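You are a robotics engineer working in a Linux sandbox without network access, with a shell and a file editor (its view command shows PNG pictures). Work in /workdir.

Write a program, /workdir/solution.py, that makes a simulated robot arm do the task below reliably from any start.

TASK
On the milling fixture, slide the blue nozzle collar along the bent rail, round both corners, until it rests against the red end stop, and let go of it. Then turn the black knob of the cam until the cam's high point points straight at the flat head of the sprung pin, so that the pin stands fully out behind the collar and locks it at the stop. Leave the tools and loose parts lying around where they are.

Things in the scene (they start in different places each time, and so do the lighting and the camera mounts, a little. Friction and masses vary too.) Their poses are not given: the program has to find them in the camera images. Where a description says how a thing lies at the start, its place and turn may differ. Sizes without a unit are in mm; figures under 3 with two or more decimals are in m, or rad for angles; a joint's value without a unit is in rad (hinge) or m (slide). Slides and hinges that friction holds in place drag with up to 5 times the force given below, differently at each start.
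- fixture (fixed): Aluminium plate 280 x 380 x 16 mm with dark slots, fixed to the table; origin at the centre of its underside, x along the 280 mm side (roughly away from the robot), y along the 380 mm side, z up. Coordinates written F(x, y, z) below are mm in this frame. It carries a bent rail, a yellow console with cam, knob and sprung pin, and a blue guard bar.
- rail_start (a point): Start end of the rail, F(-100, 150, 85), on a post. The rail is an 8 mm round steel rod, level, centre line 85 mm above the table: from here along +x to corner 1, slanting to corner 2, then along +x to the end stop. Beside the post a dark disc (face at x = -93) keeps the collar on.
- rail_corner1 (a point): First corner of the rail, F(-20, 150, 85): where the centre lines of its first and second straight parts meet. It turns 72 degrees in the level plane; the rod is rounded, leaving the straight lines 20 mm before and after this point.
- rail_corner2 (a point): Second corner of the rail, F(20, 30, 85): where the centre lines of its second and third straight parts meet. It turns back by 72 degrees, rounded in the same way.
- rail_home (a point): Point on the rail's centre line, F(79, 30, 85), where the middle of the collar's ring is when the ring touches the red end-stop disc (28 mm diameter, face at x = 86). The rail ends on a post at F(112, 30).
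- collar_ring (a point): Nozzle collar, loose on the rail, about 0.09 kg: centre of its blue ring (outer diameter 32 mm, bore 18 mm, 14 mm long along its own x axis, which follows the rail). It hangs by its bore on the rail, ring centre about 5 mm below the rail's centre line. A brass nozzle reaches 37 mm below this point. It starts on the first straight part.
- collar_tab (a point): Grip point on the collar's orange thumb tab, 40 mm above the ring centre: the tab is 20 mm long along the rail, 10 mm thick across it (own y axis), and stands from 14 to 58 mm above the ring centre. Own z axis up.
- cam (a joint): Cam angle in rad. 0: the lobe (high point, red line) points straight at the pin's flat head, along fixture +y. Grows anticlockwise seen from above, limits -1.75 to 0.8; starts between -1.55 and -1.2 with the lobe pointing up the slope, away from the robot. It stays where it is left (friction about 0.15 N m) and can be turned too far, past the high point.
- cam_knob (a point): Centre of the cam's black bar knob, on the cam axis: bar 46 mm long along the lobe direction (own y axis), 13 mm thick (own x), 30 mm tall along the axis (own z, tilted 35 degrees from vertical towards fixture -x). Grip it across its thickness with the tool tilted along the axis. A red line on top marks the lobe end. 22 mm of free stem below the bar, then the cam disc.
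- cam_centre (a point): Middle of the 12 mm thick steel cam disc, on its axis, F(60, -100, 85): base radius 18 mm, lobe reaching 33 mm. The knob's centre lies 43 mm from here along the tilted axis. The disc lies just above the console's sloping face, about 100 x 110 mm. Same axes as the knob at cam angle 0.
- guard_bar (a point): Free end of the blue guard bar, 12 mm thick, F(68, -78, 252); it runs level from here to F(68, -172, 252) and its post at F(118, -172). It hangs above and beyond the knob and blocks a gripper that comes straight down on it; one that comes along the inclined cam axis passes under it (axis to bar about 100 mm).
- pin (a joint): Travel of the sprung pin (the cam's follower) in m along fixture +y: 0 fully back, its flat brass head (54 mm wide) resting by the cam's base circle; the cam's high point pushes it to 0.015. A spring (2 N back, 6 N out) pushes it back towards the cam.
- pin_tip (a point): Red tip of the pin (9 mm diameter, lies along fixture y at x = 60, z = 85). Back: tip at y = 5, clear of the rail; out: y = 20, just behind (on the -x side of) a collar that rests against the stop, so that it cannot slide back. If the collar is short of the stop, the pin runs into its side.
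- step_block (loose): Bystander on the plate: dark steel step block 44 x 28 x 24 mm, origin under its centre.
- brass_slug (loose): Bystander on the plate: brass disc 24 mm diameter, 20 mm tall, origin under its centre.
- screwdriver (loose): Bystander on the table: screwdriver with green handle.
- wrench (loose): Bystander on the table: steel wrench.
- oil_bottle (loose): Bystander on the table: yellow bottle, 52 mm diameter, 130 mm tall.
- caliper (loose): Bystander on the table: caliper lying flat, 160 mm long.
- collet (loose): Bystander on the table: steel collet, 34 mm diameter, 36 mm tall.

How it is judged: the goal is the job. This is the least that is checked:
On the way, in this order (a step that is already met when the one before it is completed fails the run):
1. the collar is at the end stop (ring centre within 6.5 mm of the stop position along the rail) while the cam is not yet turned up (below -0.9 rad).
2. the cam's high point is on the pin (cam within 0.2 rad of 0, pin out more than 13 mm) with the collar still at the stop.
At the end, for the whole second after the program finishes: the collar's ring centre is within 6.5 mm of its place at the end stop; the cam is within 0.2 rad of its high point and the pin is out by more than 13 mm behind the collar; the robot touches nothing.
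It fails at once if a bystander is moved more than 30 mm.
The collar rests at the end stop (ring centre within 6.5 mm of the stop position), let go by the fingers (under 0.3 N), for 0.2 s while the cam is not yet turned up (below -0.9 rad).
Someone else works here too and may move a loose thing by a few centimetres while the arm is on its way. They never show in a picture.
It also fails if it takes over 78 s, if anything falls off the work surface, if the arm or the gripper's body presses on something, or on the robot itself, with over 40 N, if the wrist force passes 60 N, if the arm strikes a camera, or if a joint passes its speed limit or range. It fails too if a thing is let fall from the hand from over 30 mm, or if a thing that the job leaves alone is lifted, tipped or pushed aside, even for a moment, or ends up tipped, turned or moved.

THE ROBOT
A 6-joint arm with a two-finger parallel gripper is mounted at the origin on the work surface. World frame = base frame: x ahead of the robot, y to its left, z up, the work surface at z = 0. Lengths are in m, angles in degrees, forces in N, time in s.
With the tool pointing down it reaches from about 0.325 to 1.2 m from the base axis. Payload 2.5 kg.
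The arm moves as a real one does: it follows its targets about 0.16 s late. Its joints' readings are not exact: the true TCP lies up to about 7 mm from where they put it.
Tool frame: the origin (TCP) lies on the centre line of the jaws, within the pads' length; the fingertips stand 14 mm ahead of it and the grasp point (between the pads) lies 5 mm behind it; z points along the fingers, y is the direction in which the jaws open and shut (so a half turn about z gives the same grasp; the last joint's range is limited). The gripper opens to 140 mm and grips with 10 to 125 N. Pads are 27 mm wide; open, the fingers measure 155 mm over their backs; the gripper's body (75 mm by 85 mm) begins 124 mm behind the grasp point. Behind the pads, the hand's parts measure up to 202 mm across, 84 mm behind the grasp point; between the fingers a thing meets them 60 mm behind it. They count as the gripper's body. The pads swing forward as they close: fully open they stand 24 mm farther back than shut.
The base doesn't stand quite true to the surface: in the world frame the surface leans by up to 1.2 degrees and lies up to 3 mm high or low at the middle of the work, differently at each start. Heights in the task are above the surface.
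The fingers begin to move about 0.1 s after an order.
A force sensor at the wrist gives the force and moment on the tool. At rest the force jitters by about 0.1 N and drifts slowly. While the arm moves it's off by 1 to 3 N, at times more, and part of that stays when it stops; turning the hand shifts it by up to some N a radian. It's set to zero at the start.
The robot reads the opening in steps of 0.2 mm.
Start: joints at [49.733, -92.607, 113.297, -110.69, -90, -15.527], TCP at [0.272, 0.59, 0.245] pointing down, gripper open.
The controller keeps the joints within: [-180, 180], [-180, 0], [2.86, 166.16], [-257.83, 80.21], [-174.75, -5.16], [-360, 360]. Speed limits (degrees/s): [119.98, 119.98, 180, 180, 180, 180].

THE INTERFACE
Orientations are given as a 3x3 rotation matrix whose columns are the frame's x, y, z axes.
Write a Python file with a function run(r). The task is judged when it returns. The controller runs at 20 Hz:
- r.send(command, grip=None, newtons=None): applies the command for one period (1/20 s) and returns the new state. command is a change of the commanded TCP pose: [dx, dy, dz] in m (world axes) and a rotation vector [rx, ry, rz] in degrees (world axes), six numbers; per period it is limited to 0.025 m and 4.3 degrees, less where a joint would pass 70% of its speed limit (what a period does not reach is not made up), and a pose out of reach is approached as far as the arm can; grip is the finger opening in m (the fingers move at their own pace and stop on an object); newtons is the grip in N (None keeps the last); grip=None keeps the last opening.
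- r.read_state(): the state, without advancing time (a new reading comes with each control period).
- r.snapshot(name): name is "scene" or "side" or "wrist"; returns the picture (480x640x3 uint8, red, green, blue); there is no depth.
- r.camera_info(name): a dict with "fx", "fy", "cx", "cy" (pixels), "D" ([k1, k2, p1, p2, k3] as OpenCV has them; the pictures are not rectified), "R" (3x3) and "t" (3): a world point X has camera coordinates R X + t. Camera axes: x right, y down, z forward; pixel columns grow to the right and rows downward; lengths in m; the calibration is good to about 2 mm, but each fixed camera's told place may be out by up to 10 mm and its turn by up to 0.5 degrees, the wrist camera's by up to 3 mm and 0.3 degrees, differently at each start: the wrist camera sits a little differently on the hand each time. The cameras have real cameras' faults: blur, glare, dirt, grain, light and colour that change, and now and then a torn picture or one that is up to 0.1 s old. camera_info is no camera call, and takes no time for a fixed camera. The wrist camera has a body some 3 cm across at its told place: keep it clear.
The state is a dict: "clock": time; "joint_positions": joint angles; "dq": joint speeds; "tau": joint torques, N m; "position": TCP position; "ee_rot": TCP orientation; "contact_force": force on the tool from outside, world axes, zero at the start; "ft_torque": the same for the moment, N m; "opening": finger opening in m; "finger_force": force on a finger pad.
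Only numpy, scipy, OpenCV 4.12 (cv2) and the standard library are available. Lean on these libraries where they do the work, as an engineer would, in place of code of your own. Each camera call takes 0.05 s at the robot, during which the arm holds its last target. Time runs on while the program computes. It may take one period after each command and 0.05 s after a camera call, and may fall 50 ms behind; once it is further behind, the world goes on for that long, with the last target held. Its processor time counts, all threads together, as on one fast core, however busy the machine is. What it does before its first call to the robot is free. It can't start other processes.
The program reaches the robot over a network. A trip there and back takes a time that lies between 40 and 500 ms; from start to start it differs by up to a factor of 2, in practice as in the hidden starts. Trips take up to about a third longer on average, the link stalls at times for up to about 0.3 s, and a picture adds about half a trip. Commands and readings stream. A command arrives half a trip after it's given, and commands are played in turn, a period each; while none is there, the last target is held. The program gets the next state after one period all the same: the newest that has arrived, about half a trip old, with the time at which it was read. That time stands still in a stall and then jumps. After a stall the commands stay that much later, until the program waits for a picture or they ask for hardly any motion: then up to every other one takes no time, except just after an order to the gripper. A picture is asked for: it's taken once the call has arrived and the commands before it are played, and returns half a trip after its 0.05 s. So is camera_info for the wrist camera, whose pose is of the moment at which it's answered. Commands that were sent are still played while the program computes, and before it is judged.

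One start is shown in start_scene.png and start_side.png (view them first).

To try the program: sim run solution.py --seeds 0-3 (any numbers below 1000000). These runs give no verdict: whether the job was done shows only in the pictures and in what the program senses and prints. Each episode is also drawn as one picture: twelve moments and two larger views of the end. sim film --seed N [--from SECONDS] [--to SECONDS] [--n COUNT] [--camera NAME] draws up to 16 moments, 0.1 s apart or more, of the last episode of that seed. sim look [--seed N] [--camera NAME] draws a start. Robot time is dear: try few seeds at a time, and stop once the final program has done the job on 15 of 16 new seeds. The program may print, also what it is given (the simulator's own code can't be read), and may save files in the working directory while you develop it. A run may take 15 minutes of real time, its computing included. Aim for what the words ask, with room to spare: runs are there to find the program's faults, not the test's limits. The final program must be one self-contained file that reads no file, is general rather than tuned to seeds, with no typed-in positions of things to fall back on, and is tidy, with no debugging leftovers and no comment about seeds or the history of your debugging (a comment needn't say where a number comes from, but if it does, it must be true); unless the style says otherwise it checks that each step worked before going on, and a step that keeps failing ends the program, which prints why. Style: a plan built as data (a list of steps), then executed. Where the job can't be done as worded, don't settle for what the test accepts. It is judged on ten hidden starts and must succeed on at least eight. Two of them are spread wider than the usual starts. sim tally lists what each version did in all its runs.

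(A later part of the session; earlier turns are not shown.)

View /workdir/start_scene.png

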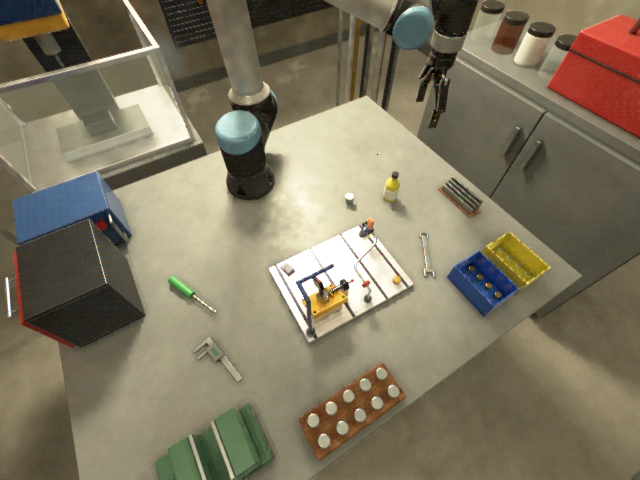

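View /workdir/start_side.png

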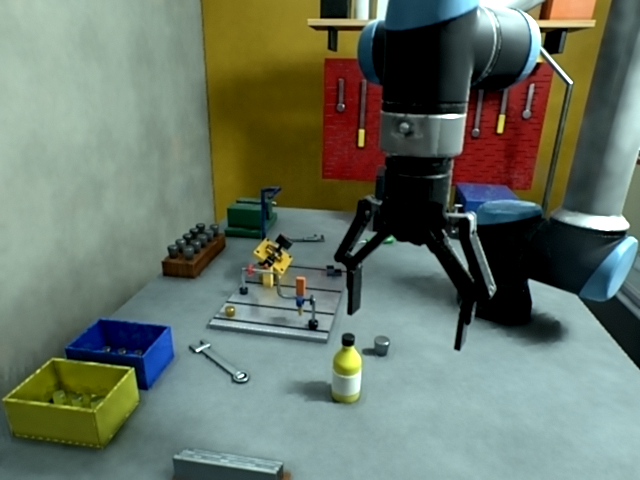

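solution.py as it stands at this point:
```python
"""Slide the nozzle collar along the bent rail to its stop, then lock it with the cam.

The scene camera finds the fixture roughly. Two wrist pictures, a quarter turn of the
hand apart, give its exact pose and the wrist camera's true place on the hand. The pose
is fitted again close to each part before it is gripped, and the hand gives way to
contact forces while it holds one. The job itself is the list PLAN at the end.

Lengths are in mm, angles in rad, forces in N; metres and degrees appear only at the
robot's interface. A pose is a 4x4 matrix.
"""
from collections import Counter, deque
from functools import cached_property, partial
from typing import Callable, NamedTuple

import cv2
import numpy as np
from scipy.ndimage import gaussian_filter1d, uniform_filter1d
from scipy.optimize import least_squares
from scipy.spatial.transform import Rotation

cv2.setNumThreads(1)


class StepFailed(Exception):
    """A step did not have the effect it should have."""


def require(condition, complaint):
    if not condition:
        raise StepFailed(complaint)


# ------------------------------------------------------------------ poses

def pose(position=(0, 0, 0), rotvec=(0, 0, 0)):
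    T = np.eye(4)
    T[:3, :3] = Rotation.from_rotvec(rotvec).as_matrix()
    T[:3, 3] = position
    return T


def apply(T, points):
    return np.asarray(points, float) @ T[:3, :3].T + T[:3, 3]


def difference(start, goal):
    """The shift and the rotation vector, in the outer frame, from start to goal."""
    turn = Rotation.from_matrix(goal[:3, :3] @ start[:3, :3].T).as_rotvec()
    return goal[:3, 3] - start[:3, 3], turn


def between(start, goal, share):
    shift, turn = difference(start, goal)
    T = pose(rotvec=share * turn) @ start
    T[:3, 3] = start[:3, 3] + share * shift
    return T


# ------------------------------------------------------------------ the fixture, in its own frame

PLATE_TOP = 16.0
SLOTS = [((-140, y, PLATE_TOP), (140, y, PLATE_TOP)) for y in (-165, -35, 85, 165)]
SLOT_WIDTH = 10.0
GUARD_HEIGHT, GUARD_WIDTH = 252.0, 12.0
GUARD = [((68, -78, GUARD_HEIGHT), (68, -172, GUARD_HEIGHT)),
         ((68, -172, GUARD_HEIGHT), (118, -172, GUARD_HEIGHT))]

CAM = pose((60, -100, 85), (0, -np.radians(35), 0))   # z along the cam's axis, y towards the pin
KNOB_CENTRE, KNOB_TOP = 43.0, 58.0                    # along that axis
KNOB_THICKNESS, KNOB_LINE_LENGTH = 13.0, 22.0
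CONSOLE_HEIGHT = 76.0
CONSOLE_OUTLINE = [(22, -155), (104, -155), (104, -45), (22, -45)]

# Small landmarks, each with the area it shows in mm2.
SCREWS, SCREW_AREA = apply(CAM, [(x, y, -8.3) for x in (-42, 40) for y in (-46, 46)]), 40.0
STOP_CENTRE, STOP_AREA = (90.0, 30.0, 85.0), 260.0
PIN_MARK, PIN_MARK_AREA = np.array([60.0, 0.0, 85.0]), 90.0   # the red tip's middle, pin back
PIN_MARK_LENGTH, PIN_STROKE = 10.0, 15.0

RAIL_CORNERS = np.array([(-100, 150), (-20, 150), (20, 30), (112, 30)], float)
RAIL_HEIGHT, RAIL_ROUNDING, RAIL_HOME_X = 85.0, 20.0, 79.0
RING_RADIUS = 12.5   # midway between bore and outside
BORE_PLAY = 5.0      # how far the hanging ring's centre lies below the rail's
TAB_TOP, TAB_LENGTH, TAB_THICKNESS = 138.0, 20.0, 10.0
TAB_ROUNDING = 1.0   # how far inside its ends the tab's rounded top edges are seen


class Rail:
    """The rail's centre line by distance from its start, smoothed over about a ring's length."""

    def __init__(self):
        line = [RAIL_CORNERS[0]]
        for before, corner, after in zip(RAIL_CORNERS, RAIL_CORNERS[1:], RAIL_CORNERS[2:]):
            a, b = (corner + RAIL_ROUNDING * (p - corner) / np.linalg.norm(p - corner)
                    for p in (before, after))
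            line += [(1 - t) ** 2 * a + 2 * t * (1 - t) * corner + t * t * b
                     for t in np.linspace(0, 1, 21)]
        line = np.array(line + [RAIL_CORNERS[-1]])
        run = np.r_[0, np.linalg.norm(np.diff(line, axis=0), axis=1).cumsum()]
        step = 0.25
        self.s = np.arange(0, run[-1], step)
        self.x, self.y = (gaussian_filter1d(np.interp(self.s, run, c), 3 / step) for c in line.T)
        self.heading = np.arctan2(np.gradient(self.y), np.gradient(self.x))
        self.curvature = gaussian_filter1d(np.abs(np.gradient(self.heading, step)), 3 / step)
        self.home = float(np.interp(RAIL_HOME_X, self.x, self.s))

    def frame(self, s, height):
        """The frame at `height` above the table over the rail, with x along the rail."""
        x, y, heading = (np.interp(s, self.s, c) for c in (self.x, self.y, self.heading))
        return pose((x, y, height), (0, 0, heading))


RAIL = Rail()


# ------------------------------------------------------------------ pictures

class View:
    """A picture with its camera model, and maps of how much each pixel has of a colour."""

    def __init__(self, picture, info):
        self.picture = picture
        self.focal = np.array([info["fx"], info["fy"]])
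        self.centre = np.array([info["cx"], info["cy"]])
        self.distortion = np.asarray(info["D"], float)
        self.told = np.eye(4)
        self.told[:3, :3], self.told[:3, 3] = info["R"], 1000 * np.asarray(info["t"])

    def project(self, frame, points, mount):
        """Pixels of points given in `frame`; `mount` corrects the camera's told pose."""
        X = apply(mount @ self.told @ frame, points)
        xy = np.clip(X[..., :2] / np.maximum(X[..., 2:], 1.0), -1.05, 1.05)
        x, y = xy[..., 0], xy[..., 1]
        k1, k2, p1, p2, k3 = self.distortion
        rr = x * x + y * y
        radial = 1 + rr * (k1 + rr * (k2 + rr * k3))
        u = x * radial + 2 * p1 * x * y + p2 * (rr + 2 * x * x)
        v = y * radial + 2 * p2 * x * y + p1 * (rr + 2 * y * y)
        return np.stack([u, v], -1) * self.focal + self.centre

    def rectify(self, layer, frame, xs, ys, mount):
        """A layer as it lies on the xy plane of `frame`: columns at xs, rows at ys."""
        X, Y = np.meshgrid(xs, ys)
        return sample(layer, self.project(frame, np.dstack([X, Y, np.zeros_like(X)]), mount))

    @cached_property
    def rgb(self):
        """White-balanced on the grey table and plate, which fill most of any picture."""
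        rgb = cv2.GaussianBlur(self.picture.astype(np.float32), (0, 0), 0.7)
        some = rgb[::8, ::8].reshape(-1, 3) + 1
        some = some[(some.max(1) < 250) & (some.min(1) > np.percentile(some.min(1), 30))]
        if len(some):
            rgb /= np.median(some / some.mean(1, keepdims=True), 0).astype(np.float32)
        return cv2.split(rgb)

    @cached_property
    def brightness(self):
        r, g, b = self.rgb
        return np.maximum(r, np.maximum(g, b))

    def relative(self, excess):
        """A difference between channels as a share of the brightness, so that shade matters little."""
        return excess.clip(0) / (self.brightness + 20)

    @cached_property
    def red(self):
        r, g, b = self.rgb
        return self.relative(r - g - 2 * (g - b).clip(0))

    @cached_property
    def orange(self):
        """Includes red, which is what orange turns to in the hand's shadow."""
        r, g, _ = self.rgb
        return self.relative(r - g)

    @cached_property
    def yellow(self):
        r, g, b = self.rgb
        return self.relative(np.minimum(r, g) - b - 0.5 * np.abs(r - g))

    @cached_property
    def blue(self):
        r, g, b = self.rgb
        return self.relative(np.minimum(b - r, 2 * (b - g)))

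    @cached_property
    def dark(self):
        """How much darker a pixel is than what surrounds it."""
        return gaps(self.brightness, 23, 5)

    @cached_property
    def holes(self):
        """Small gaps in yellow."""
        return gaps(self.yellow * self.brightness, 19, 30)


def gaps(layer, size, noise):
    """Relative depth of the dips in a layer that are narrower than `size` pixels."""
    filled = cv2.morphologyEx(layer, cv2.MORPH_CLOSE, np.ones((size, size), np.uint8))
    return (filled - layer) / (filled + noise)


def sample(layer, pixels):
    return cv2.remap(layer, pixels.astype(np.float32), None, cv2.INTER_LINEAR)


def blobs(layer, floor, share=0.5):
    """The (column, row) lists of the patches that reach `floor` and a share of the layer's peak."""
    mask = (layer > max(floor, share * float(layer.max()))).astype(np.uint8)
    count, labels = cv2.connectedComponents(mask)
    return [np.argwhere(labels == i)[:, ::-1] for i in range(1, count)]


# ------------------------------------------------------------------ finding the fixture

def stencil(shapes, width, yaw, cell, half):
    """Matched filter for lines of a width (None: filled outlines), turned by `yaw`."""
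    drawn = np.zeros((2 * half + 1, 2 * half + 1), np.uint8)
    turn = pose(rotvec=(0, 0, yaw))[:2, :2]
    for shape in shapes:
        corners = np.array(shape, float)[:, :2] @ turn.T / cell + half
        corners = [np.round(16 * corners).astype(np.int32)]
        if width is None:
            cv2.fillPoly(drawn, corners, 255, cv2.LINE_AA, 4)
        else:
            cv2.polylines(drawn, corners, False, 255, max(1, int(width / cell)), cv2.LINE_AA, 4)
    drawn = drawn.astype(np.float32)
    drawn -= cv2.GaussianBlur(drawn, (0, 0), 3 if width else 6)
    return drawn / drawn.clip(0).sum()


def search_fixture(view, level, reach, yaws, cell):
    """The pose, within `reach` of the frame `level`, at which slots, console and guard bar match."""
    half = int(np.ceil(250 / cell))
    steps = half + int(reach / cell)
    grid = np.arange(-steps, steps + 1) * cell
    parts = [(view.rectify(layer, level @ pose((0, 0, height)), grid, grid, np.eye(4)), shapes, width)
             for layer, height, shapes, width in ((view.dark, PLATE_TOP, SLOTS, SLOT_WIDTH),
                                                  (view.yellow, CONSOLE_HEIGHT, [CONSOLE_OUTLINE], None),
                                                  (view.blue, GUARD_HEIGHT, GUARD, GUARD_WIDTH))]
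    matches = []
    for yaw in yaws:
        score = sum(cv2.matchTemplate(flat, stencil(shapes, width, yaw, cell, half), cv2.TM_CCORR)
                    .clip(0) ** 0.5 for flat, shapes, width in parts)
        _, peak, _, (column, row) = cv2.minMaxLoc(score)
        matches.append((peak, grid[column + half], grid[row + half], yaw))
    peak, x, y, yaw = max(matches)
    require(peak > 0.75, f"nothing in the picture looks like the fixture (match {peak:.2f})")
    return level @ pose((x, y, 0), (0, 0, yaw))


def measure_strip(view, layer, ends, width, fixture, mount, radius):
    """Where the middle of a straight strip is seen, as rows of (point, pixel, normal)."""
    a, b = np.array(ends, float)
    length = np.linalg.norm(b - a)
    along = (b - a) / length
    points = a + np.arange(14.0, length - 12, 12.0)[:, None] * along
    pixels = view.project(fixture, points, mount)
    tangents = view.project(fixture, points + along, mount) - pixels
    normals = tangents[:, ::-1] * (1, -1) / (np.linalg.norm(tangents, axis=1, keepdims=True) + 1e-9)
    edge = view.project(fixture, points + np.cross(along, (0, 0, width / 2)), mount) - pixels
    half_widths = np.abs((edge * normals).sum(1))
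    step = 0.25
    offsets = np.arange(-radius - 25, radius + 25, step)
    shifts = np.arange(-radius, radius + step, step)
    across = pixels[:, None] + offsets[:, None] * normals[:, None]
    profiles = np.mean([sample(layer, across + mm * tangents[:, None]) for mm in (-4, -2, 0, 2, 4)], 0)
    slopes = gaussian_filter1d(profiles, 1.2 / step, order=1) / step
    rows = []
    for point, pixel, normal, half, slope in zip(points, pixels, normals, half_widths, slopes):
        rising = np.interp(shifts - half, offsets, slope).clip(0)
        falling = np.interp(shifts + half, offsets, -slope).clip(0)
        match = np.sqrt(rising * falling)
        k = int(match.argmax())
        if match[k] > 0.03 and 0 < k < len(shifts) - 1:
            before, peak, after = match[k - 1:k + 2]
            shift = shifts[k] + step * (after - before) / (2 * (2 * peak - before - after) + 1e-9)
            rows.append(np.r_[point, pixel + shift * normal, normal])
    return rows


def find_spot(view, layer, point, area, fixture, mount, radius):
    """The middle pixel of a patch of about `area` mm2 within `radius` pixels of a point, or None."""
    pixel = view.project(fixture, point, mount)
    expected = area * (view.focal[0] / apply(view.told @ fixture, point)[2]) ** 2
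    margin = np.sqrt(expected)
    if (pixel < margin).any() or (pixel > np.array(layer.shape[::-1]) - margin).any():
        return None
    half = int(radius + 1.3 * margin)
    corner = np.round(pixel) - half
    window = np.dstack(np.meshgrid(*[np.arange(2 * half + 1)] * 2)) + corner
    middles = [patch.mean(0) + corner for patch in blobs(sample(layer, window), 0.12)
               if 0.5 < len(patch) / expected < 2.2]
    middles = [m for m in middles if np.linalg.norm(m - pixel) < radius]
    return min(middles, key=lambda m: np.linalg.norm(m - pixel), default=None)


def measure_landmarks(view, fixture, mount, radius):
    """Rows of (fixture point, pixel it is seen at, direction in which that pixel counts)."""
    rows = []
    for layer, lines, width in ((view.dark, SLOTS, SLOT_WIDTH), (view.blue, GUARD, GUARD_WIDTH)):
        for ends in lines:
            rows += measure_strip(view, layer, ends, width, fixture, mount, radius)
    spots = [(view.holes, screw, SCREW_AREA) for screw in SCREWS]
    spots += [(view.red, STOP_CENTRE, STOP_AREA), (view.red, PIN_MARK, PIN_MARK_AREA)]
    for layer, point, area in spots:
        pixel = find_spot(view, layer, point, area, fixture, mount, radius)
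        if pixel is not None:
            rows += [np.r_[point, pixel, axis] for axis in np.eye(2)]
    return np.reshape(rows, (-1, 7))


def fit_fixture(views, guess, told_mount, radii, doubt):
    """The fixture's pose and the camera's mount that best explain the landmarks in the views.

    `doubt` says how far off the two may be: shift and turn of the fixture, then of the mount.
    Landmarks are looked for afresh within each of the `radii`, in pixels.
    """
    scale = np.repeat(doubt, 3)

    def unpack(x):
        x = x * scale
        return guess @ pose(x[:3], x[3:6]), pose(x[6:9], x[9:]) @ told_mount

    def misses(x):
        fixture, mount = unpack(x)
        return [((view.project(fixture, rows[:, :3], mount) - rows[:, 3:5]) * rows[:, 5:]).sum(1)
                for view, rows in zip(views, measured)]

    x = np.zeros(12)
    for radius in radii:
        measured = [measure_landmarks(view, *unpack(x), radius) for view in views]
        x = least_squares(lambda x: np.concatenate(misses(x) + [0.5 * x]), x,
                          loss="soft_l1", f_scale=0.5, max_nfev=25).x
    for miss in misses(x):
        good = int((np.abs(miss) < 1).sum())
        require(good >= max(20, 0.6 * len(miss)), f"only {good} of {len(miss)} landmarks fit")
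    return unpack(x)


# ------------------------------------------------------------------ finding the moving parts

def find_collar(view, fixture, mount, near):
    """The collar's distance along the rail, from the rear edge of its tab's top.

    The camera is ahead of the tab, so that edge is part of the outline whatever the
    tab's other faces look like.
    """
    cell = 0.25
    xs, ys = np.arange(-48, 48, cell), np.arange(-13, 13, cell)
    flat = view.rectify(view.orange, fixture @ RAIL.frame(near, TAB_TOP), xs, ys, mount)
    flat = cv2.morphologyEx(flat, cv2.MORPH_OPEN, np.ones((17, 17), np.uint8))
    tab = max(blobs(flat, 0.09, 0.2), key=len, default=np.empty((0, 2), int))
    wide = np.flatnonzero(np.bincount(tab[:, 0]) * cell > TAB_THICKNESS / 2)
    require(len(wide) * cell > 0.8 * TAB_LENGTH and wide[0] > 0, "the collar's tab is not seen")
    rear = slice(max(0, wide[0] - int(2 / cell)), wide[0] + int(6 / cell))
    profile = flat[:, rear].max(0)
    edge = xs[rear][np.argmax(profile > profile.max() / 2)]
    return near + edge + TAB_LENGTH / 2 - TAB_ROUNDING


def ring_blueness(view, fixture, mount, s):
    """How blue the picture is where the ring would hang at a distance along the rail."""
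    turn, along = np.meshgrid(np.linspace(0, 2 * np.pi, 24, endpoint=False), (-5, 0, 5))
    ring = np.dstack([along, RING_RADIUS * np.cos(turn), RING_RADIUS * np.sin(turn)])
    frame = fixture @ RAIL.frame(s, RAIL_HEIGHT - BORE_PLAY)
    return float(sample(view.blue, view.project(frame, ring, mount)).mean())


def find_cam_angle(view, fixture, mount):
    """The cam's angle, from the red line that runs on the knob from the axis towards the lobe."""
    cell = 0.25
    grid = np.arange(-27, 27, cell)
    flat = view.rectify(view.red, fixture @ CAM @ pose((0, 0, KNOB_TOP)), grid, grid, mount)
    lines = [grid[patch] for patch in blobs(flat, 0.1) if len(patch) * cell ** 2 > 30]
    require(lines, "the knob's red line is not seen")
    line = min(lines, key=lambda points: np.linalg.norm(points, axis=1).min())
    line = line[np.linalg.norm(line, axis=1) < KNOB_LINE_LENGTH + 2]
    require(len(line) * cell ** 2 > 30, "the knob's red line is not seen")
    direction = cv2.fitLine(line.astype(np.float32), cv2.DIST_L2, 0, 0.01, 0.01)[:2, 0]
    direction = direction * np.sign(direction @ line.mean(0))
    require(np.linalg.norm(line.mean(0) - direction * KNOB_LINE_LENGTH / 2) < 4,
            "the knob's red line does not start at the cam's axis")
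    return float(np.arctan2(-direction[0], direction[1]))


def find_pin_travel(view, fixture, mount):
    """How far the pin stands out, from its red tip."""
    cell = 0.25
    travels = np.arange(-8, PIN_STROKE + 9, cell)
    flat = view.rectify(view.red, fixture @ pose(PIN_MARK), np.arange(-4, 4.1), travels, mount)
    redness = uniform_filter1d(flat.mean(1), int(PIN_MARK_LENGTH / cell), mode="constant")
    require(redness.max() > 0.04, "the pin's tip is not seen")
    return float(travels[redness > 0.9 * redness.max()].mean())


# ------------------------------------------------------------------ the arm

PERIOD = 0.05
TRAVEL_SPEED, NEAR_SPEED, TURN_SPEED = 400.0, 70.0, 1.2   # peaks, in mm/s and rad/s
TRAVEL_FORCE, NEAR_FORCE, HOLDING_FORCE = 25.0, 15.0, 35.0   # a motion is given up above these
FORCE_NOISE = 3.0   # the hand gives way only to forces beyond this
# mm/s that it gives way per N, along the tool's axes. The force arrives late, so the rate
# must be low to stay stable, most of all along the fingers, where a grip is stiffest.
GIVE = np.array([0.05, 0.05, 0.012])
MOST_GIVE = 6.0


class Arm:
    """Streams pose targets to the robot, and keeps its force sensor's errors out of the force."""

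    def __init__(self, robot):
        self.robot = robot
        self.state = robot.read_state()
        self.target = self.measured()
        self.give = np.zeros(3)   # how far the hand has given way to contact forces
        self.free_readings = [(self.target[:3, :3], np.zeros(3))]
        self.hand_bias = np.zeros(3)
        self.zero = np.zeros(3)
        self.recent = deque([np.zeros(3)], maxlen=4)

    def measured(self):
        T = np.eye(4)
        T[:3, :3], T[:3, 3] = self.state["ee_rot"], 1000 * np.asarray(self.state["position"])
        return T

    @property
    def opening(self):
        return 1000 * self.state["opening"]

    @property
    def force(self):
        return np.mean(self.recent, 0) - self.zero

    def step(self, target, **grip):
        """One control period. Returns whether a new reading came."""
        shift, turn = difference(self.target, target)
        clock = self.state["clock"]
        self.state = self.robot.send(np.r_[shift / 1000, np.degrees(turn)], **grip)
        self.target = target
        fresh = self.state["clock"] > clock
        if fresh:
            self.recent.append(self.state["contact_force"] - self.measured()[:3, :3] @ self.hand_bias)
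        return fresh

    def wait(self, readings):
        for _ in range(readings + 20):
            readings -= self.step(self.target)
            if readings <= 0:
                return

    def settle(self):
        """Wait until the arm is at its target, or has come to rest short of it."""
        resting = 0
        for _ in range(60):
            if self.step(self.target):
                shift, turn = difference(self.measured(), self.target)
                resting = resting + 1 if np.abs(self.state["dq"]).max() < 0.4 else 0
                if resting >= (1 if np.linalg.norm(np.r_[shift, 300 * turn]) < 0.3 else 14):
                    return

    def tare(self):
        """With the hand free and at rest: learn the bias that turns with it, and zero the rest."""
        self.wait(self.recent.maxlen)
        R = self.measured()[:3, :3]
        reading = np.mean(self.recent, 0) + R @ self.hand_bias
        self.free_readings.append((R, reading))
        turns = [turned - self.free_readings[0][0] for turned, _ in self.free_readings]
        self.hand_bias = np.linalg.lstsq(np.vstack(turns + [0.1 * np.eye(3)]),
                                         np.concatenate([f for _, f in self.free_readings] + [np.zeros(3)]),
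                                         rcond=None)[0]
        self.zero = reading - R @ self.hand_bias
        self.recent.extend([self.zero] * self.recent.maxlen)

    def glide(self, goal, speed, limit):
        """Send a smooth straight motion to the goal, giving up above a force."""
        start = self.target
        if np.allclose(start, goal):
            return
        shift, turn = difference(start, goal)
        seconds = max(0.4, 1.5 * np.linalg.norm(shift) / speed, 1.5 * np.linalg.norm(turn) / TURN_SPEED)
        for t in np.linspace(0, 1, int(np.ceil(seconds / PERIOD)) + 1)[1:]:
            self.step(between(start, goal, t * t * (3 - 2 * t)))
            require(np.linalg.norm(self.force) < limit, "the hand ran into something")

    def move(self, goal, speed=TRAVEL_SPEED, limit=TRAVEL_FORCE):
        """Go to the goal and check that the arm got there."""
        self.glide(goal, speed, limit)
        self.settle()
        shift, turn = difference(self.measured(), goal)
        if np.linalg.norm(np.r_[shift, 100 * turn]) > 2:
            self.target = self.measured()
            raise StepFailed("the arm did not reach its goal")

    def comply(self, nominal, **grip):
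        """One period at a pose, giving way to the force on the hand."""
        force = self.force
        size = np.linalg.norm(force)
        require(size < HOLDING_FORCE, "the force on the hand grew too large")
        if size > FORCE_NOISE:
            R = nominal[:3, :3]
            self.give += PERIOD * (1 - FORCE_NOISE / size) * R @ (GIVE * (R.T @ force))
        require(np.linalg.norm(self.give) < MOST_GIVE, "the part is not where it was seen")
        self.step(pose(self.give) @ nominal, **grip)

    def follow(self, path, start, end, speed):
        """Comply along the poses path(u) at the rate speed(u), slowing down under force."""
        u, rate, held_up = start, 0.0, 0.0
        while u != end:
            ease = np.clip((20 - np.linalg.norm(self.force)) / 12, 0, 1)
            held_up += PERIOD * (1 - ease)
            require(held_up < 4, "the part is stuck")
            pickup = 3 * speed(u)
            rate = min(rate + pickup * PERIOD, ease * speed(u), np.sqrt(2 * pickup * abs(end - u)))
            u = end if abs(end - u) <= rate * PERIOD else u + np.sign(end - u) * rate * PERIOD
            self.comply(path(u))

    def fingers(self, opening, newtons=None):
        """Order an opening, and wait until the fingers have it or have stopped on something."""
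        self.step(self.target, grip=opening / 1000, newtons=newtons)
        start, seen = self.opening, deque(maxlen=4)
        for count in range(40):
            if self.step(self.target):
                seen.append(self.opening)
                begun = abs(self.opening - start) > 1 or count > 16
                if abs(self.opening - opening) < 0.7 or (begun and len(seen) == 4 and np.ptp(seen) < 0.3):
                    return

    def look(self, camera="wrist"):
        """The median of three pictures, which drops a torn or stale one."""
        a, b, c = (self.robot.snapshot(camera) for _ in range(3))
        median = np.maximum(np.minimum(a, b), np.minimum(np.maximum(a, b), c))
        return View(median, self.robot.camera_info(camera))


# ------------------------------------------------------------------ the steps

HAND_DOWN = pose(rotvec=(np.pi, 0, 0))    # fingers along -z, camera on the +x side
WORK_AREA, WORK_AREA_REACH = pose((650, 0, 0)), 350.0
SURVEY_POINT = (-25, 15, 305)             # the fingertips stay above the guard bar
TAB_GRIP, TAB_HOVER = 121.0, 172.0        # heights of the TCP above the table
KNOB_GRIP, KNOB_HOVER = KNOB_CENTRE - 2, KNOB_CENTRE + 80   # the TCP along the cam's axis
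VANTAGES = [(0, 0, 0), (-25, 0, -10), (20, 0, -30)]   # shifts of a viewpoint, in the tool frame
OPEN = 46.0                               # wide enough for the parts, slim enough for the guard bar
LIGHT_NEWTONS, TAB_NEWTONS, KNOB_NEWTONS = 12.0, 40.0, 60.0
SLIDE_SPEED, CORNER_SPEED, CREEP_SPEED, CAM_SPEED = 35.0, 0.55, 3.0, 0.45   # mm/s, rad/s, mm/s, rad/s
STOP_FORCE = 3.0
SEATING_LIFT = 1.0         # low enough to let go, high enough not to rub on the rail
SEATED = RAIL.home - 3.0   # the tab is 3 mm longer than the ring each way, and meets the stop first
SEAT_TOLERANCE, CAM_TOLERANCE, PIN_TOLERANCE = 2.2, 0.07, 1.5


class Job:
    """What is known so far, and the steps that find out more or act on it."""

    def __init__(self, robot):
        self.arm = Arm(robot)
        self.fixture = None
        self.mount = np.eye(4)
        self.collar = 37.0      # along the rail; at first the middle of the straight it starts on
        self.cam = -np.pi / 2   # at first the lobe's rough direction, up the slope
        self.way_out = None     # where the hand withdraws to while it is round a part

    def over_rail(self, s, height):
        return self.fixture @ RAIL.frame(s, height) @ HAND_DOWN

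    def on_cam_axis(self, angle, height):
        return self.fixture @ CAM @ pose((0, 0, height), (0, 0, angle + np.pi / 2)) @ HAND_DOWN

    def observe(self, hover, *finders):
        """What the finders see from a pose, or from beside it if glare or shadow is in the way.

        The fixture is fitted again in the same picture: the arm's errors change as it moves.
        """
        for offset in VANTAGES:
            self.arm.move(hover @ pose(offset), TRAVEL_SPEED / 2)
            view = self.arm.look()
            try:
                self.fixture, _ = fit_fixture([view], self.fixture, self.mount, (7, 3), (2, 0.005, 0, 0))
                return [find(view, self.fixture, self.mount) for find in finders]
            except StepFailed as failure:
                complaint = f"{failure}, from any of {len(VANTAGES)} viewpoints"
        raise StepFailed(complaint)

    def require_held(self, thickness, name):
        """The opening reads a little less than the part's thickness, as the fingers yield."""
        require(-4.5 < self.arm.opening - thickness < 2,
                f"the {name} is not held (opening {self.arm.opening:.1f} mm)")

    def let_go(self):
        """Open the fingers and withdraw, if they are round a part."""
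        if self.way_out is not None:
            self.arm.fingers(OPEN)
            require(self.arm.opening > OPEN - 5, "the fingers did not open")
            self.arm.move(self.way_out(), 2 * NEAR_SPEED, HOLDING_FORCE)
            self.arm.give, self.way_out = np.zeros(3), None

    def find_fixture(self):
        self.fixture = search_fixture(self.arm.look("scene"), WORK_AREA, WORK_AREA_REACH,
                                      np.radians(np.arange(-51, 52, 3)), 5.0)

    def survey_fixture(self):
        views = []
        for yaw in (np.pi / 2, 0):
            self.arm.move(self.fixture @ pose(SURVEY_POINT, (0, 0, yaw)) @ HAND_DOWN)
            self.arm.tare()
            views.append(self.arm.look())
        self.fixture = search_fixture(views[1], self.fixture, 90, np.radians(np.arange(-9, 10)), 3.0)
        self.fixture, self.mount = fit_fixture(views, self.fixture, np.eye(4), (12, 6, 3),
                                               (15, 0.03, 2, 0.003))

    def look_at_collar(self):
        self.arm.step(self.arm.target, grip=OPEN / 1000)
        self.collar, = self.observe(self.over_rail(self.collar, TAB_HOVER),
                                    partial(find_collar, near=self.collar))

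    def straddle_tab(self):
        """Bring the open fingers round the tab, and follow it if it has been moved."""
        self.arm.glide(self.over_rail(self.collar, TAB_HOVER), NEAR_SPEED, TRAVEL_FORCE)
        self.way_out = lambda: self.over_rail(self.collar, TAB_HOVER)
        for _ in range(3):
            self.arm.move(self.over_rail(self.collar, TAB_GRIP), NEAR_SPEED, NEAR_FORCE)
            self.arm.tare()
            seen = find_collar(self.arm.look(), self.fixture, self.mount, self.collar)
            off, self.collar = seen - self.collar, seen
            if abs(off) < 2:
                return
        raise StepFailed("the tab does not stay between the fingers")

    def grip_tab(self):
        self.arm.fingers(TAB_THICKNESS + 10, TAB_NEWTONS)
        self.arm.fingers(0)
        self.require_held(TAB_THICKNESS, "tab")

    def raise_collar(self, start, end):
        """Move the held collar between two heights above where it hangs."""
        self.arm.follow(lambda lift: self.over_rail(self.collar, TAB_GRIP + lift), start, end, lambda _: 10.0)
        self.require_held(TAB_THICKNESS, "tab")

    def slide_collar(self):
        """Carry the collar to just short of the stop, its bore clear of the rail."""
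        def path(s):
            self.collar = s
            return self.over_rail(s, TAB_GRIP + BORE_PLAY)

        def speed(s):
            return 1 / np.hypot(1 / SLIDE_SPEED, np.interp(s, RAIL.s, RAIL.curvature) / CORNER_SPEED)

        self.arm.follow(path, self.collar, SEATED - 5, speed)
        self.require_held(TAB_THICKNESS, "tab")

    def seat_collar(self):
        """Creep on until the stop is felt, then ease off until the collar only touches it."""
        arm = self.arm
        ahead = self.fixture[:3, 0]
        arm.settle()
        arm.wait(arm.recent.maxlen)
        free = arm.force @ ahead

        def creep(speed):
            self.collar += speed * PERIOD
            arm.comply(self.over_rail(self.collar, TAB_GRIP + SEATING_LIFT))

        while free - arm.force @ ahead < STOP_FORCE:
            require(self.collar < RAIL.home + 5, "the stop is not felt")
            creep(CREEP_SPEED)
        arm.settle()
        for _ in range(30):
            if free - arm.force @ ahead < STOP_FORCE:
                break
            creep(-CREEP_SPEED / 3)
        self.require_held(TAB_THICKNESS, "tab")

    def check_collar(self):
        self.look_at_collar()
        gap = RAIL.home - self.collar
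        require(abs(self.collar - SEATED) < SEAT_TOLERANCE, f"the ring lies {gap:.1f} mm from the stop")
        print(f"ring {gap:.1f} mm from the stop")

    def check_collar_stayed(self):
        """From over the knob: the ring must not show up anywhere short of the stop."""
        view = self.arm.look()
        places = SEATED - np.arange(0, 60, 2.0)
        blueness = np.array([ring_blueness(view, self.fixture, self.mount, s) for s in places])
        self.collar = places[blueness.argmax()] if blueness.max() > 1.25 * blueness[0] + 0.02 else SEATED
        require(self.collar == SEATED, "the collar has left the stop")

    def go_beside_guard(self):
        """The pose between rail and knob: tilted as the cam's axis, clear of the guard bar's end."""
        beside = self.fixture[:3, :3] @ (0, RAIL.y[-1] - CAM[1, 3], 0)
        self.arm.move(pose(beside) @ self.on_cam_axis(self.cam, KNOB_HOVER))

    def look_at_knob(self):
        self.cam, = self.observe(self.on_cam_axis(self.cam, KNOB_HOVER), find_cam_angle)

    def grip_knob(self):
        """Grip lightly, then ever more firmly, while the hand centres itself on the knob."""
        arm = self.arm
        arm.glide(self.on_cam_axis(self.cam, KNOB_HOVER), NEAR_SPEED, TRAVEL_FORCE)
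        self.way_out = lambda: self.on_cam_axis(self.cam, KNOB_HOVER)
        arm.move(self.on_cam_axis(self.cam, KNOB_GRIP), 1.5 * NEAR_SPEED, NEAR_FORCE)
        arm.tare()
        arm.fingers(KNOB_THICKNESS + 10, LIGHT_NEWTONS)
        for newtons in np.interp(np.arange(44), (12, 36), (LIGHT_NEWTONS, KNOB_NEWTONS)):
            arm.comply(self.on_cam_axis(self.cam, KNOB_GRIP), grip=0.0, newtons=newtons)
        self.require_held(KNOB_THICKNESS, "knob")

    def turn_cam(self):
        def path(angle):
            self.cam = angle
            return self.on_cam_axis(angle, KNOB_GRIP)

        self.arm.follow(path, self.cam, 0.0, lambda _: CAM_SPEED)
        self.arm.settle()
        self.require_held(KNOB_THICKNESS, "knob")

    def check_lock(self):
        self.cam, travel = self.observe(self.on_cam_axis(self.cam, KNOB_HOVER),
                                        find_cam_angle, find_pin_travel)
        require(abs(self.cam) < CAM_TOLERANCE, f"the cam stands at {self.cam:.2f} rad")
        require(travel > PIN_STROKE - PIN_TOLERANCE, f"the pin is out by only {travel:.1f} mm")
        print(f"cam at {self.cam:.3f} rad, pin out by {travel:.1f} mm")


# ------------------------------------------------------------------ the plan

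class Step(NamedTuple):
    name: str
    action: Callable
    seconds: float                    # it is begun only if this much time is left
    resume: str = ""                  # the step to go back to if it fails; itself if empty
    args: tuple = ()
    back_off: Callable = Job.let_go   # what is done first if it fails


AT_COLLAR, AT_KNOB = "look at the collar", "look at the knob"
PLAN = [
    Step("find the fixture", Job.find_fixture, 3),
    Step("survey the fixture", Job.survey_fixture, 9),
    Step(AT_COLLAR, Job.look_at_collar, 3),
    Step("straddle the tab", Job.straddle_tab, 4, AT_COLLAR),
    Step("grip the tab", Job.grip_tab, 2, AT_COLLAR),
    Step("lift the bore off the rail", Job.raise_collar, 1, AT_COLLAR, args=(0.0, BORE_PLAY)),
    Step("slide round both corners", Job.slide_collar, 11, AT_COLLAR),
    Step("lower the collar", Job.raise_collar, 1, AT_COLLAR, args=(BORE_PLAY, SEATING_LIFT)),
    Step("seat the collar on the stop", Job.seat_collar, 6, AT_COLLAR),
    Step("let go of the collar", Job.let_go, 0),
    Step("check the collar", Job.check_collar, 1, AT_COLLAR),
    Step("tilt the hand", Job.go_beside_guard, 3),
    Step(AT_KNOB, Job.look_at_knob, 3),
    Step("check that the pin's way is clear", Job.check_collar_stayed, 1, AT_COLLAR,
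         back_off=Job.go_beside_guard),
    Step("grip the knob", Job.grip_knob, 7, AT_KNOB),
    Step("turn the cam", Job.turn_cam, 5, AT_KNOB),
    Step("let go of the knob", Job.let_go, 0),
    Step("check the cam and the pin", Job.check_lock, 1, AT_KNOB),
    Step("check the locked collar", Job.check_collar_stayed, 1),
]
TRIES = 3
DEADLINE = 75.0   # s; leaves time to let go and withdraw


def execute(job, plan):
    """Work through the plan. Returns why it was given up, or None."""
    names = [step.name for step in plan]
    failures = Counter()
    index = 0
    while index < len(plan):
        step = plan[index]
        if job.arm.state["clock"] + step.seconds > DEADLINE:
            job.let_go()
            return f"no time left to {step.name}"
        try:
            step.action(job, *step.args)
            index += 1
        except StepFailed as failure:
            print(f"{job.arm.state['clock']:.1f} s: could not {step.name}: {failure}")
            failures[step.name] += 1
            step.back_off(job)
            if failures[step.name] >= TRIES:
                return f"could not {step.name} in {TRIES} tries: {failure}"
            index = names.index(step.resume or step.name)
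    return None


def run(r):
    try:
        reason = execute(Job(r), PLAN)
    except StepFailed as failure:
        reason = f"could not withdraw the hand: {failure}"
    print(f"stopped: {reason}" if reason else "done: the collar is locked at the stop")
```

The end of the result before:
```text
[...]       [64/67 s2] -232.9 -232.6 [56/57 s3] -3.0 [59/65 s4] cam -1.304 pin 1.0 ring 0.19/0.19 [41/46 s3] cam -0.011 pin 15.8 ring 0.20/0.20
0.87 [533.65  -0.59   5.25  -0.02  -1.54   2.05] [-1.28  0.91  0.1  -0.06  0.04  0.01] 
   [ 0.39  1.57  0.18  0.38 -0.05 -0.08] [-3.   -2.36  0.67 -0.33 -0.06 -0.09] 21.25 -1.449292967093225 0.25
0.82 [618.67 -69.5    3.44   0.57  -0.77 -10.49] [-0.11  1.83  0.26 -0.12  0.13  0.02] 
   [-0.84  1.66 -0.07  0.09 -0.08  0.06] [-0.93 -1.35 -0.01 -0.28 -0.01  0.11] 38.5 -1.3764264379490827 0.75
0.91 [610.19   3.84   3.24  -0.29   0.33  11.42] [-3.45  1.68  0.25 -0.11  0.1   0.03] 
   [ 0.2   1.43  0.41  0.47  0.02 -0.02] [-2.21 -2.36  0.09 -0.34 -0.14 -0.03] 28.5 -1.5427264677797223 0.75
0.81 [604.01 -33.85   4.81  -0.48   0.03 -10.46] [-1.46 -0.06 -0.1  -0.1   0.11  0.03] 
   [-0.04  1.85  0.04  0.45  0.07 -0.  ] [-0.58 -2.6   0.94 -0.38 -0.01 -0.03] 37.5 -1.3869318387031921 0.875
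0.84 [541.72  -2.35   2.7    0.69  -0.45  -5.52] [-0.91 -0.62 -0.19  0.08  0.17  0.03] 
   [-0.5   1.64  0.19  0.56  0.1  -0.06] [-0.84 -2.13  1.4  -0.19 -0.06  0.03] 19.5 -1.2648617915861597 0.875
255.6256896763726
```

```bash
cd /workdir; python3 - <<'E'
s=open('solution.py').read()
def rep(a,b):
    global s
    assert s.count(a)==1,a
    s=s.replace(a,b)
rep("np.array([60.0, 0.0, 85.0])","np.array([60.0, 0.6, 85.0])")
rep("count > 16","count > 24")
rep('''            seen = find_collar(self.arm.look(), self.fixture, self.mount, self.collar)
''','''            try:
                seen = find_collar(self.arm.look(), self.fixture, self.mount, self.collar)
            except StepFailed:
                return   # hidden by the hand's shadow; the grip will show whether it is there
''')
open('solution.py','w').write(s)
E
cat > dev/m.py <<'E'
import pickle,sys,glob;sys.path.insert(0,'.')
from solution import *
from multiprocessing import Pool
np.set_printoptions(precision=2,suppress=True,linewidth=190)
def degrade(im,g,par):
    gain,cast,blur,noise=par
    x=im.astype(np.float32)*gain*cast
    Y,X=np.mgrid[:480,:640]
    c=g.uniform((150,50),(500,350));x=x+(g.uniform(0,70)*np.exp(-((X-c[0])**2+(Y-c[1])**2)/(2*90**2)))[...,None]*g.uniform(.8,1.1,3)
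    for k in range(3):
        c=g.uniform((100,50),(550,350));x*=(1-.4*np.exp(-((X-c[0])**2+(Y-c[1])**2)/(2*g.uniform(4,20)**2)))[...,None]
    x=cv2.GaussianBlur(x.astype(np.float32),(0,0),blur)+g.normal(0,noise,x.shape)
    return x.clip(0,255).astype(np.uint8)
def chain(V,vs):
    out={};F0=search_fixture(vs[0],WORK_AREA,WORK_AREA_REACH,np.radians(np.arange(-51,52,3)),5.)
    F=search_fixture(vs[2],F0,90,np.radians(np.arange(-9,10)),3.)
    F,M=fit_fixture(vs[1:3],F,np.eye(4),(12,6,3),(15,.03,2,.003))
    for (n,im,ci,(_,_,s,c)),v in list(zip(V,vs))[3:]:
        if n in out: continue
        try:
            if n.startswith(('look at','check the collar','check the cam')): F,_=fit_fixture([v],F,M,(7,3),(2,.005,0,0))
            if n.startswith(('look at the c','strad','check the collar')): out[n]=np.r_[apply(F,(-60,150,85)),apply(F,(60,30,85)),find_collar(v,F,M,37. if n[0]=='l' else s)]
            if n.startswith(('check that','check the locked')): b=[ring_blueness(v,F,M,SEATED-d) for d in range(0,60,2)];require(max(b)<=1.25*b[0]+.02,'ring')
            if n.startswith(('check the cam','look at the k')): out[n]=np.r_[apply(F@CAM,(0,0,43)),20*find_cam_angle(v,F,M),find_pin_travel(v,F,M)]
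        except StepFailed as e: out[n]=str(e)
    return out
def one(f):
    V,L=pickle.load(open(f,'rb'));ref=chain(V,[View(v[1],v[2]) for v in V]);g=np.random.default_rng(int(f[-10:-4]));res=[]
    for k in range(4):
        par=(g.uniform(.55,1.45),g.uniform(.85,1.15,3),g.uniform(.5,1.4),g.uniform(1,5))
        try:
            o=chain(V,[View(degrade(v[1],g,par),v[2]) for v in V])
            bad={n:v for n,v in o.items() if isinstance(v,str)}
            e={n:np.abs(v-ref[n]).max() for n,v in o.items() if n not in bad};w=max(e,key=e.get)
            res.append('%s gain %.2f blur %.1f worst %.1f (%s %s) %s'%(f[-10:-4],par[0],par[2],e[w],w,o[w]-ref[w] if e[w]>1.2 else '',bad or ''))
        except StepFailed as e: res.append('%s %s FAIL %s'%(f[-10:-4],par,e))
    return '\n'.join(res)
with Pool(4) as p: print('\n'.join(p.map(one,sys.argv[1:])))
E
OMP_NUM_THREADS=1 OPENBLAS_NUM_THREADS=1 python3 dev/m.py $(ls dev/data/r_*.pkl | tail -8)
```

```text
790660 gain 1.32 blur 0.9 worst 0.9 (check the cam and the pin ) 
790660 gain 0.59 blur 1.0 worst 1.0 (check the cam and the pin ) 
790660 gain 1.17 blur 1.2 worst 0.4 (look at the knob ) 
790660 gain 1.36 blur 0.9 worst 0.4 (check the cam and the pin ) 
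851746 gain 1.30 blur 0.7 worst 2.8 (look at the collar [-0.02  0.04  0.02  0.03  0.07  0.05  2.75]) 
851746 gain 1.23 blur 1.2 worst 21.2 (check the collar [  0.07   0.11  -0.34   0.02   0.07   0.08 -21.25]) 
851746 gain 1.22 blur 1.4 worst 1.0 (straddle the tab ) 
851746 gain 1.03 blur 1.0 worst 22.0 (check the collar [ -0.07  -0.    -0.05  -0.07   0.     0.05 -22.  ]) 
068124 gain 1.33 blur 0.7 worst 0.4 (check the collar ) 
068124 gain 1.30 blur 0.9 worst 0.3 (look at the collar ) 
068124 gain 1.10 blur 0.5 worst 0.2 (look at the collar ) 
068124 gain 1.01 blur 1.0 worst 0.6 (look at the collar ) 
088750 gain 0.86 blur 1.1 worst 0.7 (check the cam and the pin ) 
088750 gain 0.91 blur 1.1 worst 0.5 (check the cam and the pin ) 
088750 gain 1.32 blur 0.7 worst 20.0 (check the collar [  0.02   0.03  -0.08   0.04   0.04  -0.01 -20.  ]) 
088750 gain 1.29 blur 1.1 worst 0.5 (check the cam and the pin ) 
094946 gain 1.33 blur 1.4 worst 0.5 (check the cam and the pin ) 
094946 gain 1.37 blur 0.7 worst 0.5 (check the cam and the pin ) 
094946 gain 1.17 blur 1.1 worst 0.6 (check the cam and the pin ) 
094946 gain 1.04 blur 1.0 worst 0.4 (check the cam and the pin ) 
128840 gain 0.55 blur 1.4 worst 1.0 (check the cam and the pin ) 
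128840 gain 0.81 blur 1.1 worst 0.8 (check the cam and the pin ) 
128840 gain 0.70 blur 0.9 worst 0.7 (look at the knob ) 
128840 gain 0.79 blur 0.7 worst 0.7 (check the cam and the pin ) 
180972 gain 0.72 blur 1.0 worst 0.5 (straddle the tab ) 
180972 gain 0.84 blur 1.1 worst 0.5 (straddle the tab ) 
180972 gain 0.57 blur 1.0 worst 0.7 (look at the knob ) 
180972 gain 1.39 blur 0.7 worst 0.5 (look at the collar ) 
193142 gain 0.91 blur 1.2 worst 0.3 (check the collar ) 
193142 gain 1.07 blur 1.1 worst 0.3 (look at the knob ) 
193142 gain 1.06 blur 0.9 worst 0.4 (check the collar ) 
193142 gain 0.82 blur 0.8 worst 0.7 (check the collar )
```

```bash
cd /workdir; python3 - <<'E'
s=open('solution.py').read()
a='''            rgb /= np.median(some / some.mean(1, keepdims=True), 0).astype(np.float32)
'''
assert a in s
s=s.replace(a,'''            grey = np.median(some / some.mean(1, keepdims=True), 0).astype(np.float32)
            rgb = np.minimum(rgb / grey, 255 / grey.max())   # burnt-out white stays white
''')
open('solution.py','w').write(s)
E
sed -i 's/range(4):/range(10):/' dev/m.py; OMP_NUM_THREADS=1 OPENBLAS_NUM_THREADS=1 python3 dev/m.py $(ls dev/data/r_*.pkl | tail -8) > dev/m.txt; wc -l dev/m.txt; grep -E "FAIL|\[|\{" dev/m.txt
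```

```text
80 dev/m.txt
790660 gain 0.64 blur 1.1 worst 1.3 (check the cam and the pin [1.29 0.42 1.07 0.12 0.  ]) 
851746 gain 1.30 blur 0.7 worst 2.8 (look at the collar [-0.04  0.01 -0.01  0.03  0.05  0.04  2.75]) 
851746 gain 1.22 blur 1.4 worst 1.0 (check the collar ) {'straddle the tab': "the collar's tab is not seen"}
068124 gain 0.88 blur 0.6 worst 0.2 (straddle the tab ) {'check the collar': "the collar's tab is not seen"}
094946 gain 0.68 blur 1.2 worst 1.8 (look at the collar [0.11 0.34 0.03 0.15 0.38 0.15 1.75])
```

```bash
cd /workdir; python3 - <<'E'
s=open('solution.py').read()
a='''        """Includes red, which is what orange turns to in the hand's shadow."""
        r, g, _ = self.rgb
        return self.relative(r - g)
'''
assert a in s
s=s.replace(a,'''        """Broad, since orange turns to red in the hand's shadow and to yellow in glare."""
        r, g, b = self.rgb
        return self.relative(r - (g + b) / 2)
''').replace("blobs(flat, 0.09, 0.2)","blobs(flat, 0.1, 0.2)")
open('solution.py','w').write(s)
E
OMP_NUM_THREADS=1 OPENBLAS_NUM_THREADS=1 python3 dev/m.py $(ls dev/data/r_*.pkl | tail -8) > dev/m.txt; wc -l dev/m.txt; grep -E "FAIL|\[|\{" dev/m.txt; python3 dev/k.py $(ls dev/data/r_*.pkl | tail -8) | grep -v yaw
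```

```text
80 dev/m.txt
790660 gain 0.64 blur 1.1 worst 1.3 (check the cam and the pin [1.29 0.42 1.07 0.12 0.  ]) 
851746 gain 1.30 blur 0.7 worst 1.6 (look at the knob [-1.61  0.42 -0.21 -0.02 -0.25]) 
851746 gain 1.22 blur 1.4 worst 1.2 (straddle the tab [ 0.1   0.21 -0.13  0.12  0.22  0.05  1.25]) 
094946 gain 0.68 blur 1.2 worst 1.2 (look at the collar [0.11 0.34 0.03 0.15 0.38 0.15 1.25]) 
      [59/62 s2] -227.1 -226.6 [58/60 s4] -2.8 [52/59 s5] cam -1.544 pin 0.5 ring 0.19/0.19 [37/44 s3] cam -0.010 pin 15.4 ring 0.25/0.25
      [60/65 s2] -210.1 -209.6 [52/59 s4] -2.5 [55/61 s3] cam -1.376 pin 0.4 ring 0.20/0.20
      [56/58 s2] -212.9 -213.4 [51/57 s4] -3.5
      [57/59 s2] -204.1 -203.6 [55/56 s4] -2.7 [54/60 s3] cam -1.215 pin 0.4 ring 0.17/0.17 [43/45 s3] cam -0.014 pin 15.1 ring 0.19/0.19
      [63/64 s2] -209.1 -208.6 [52/53 s4] -3.5 [59/65 s5] cam -1.389 pin 0.2 ring 0.15/0.15 [39/41 s3] cam -0.014 pin 15.1 ring 0.18/0.18
      [63/63 s2] -227.6 -227.1 [65/69 s5] -2.5 [54/58 s3] cam -1.422 pin 0.8 ring 0.05/0.05 [38/41 s3] cam -0.003 pin 15.2
      [63/65 s2] -221.4 -220.9 [67/69 s4] -3.1 [55/61 s5] cam -1.504 pin 0.5 ring 0.22/0.22 [44/45 s3] cam -0.013 pin 15.1 ring 0.24/0.25
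      [64/67 s2] -232.6 -232.4 [53/55 s3] -3.0 [60/65 s4] cam -1.303 pin 0.4 ring 0.19/0.19 [40/46 s3] cam -0.010 pin 15.1 ring 0.20/0.20
```

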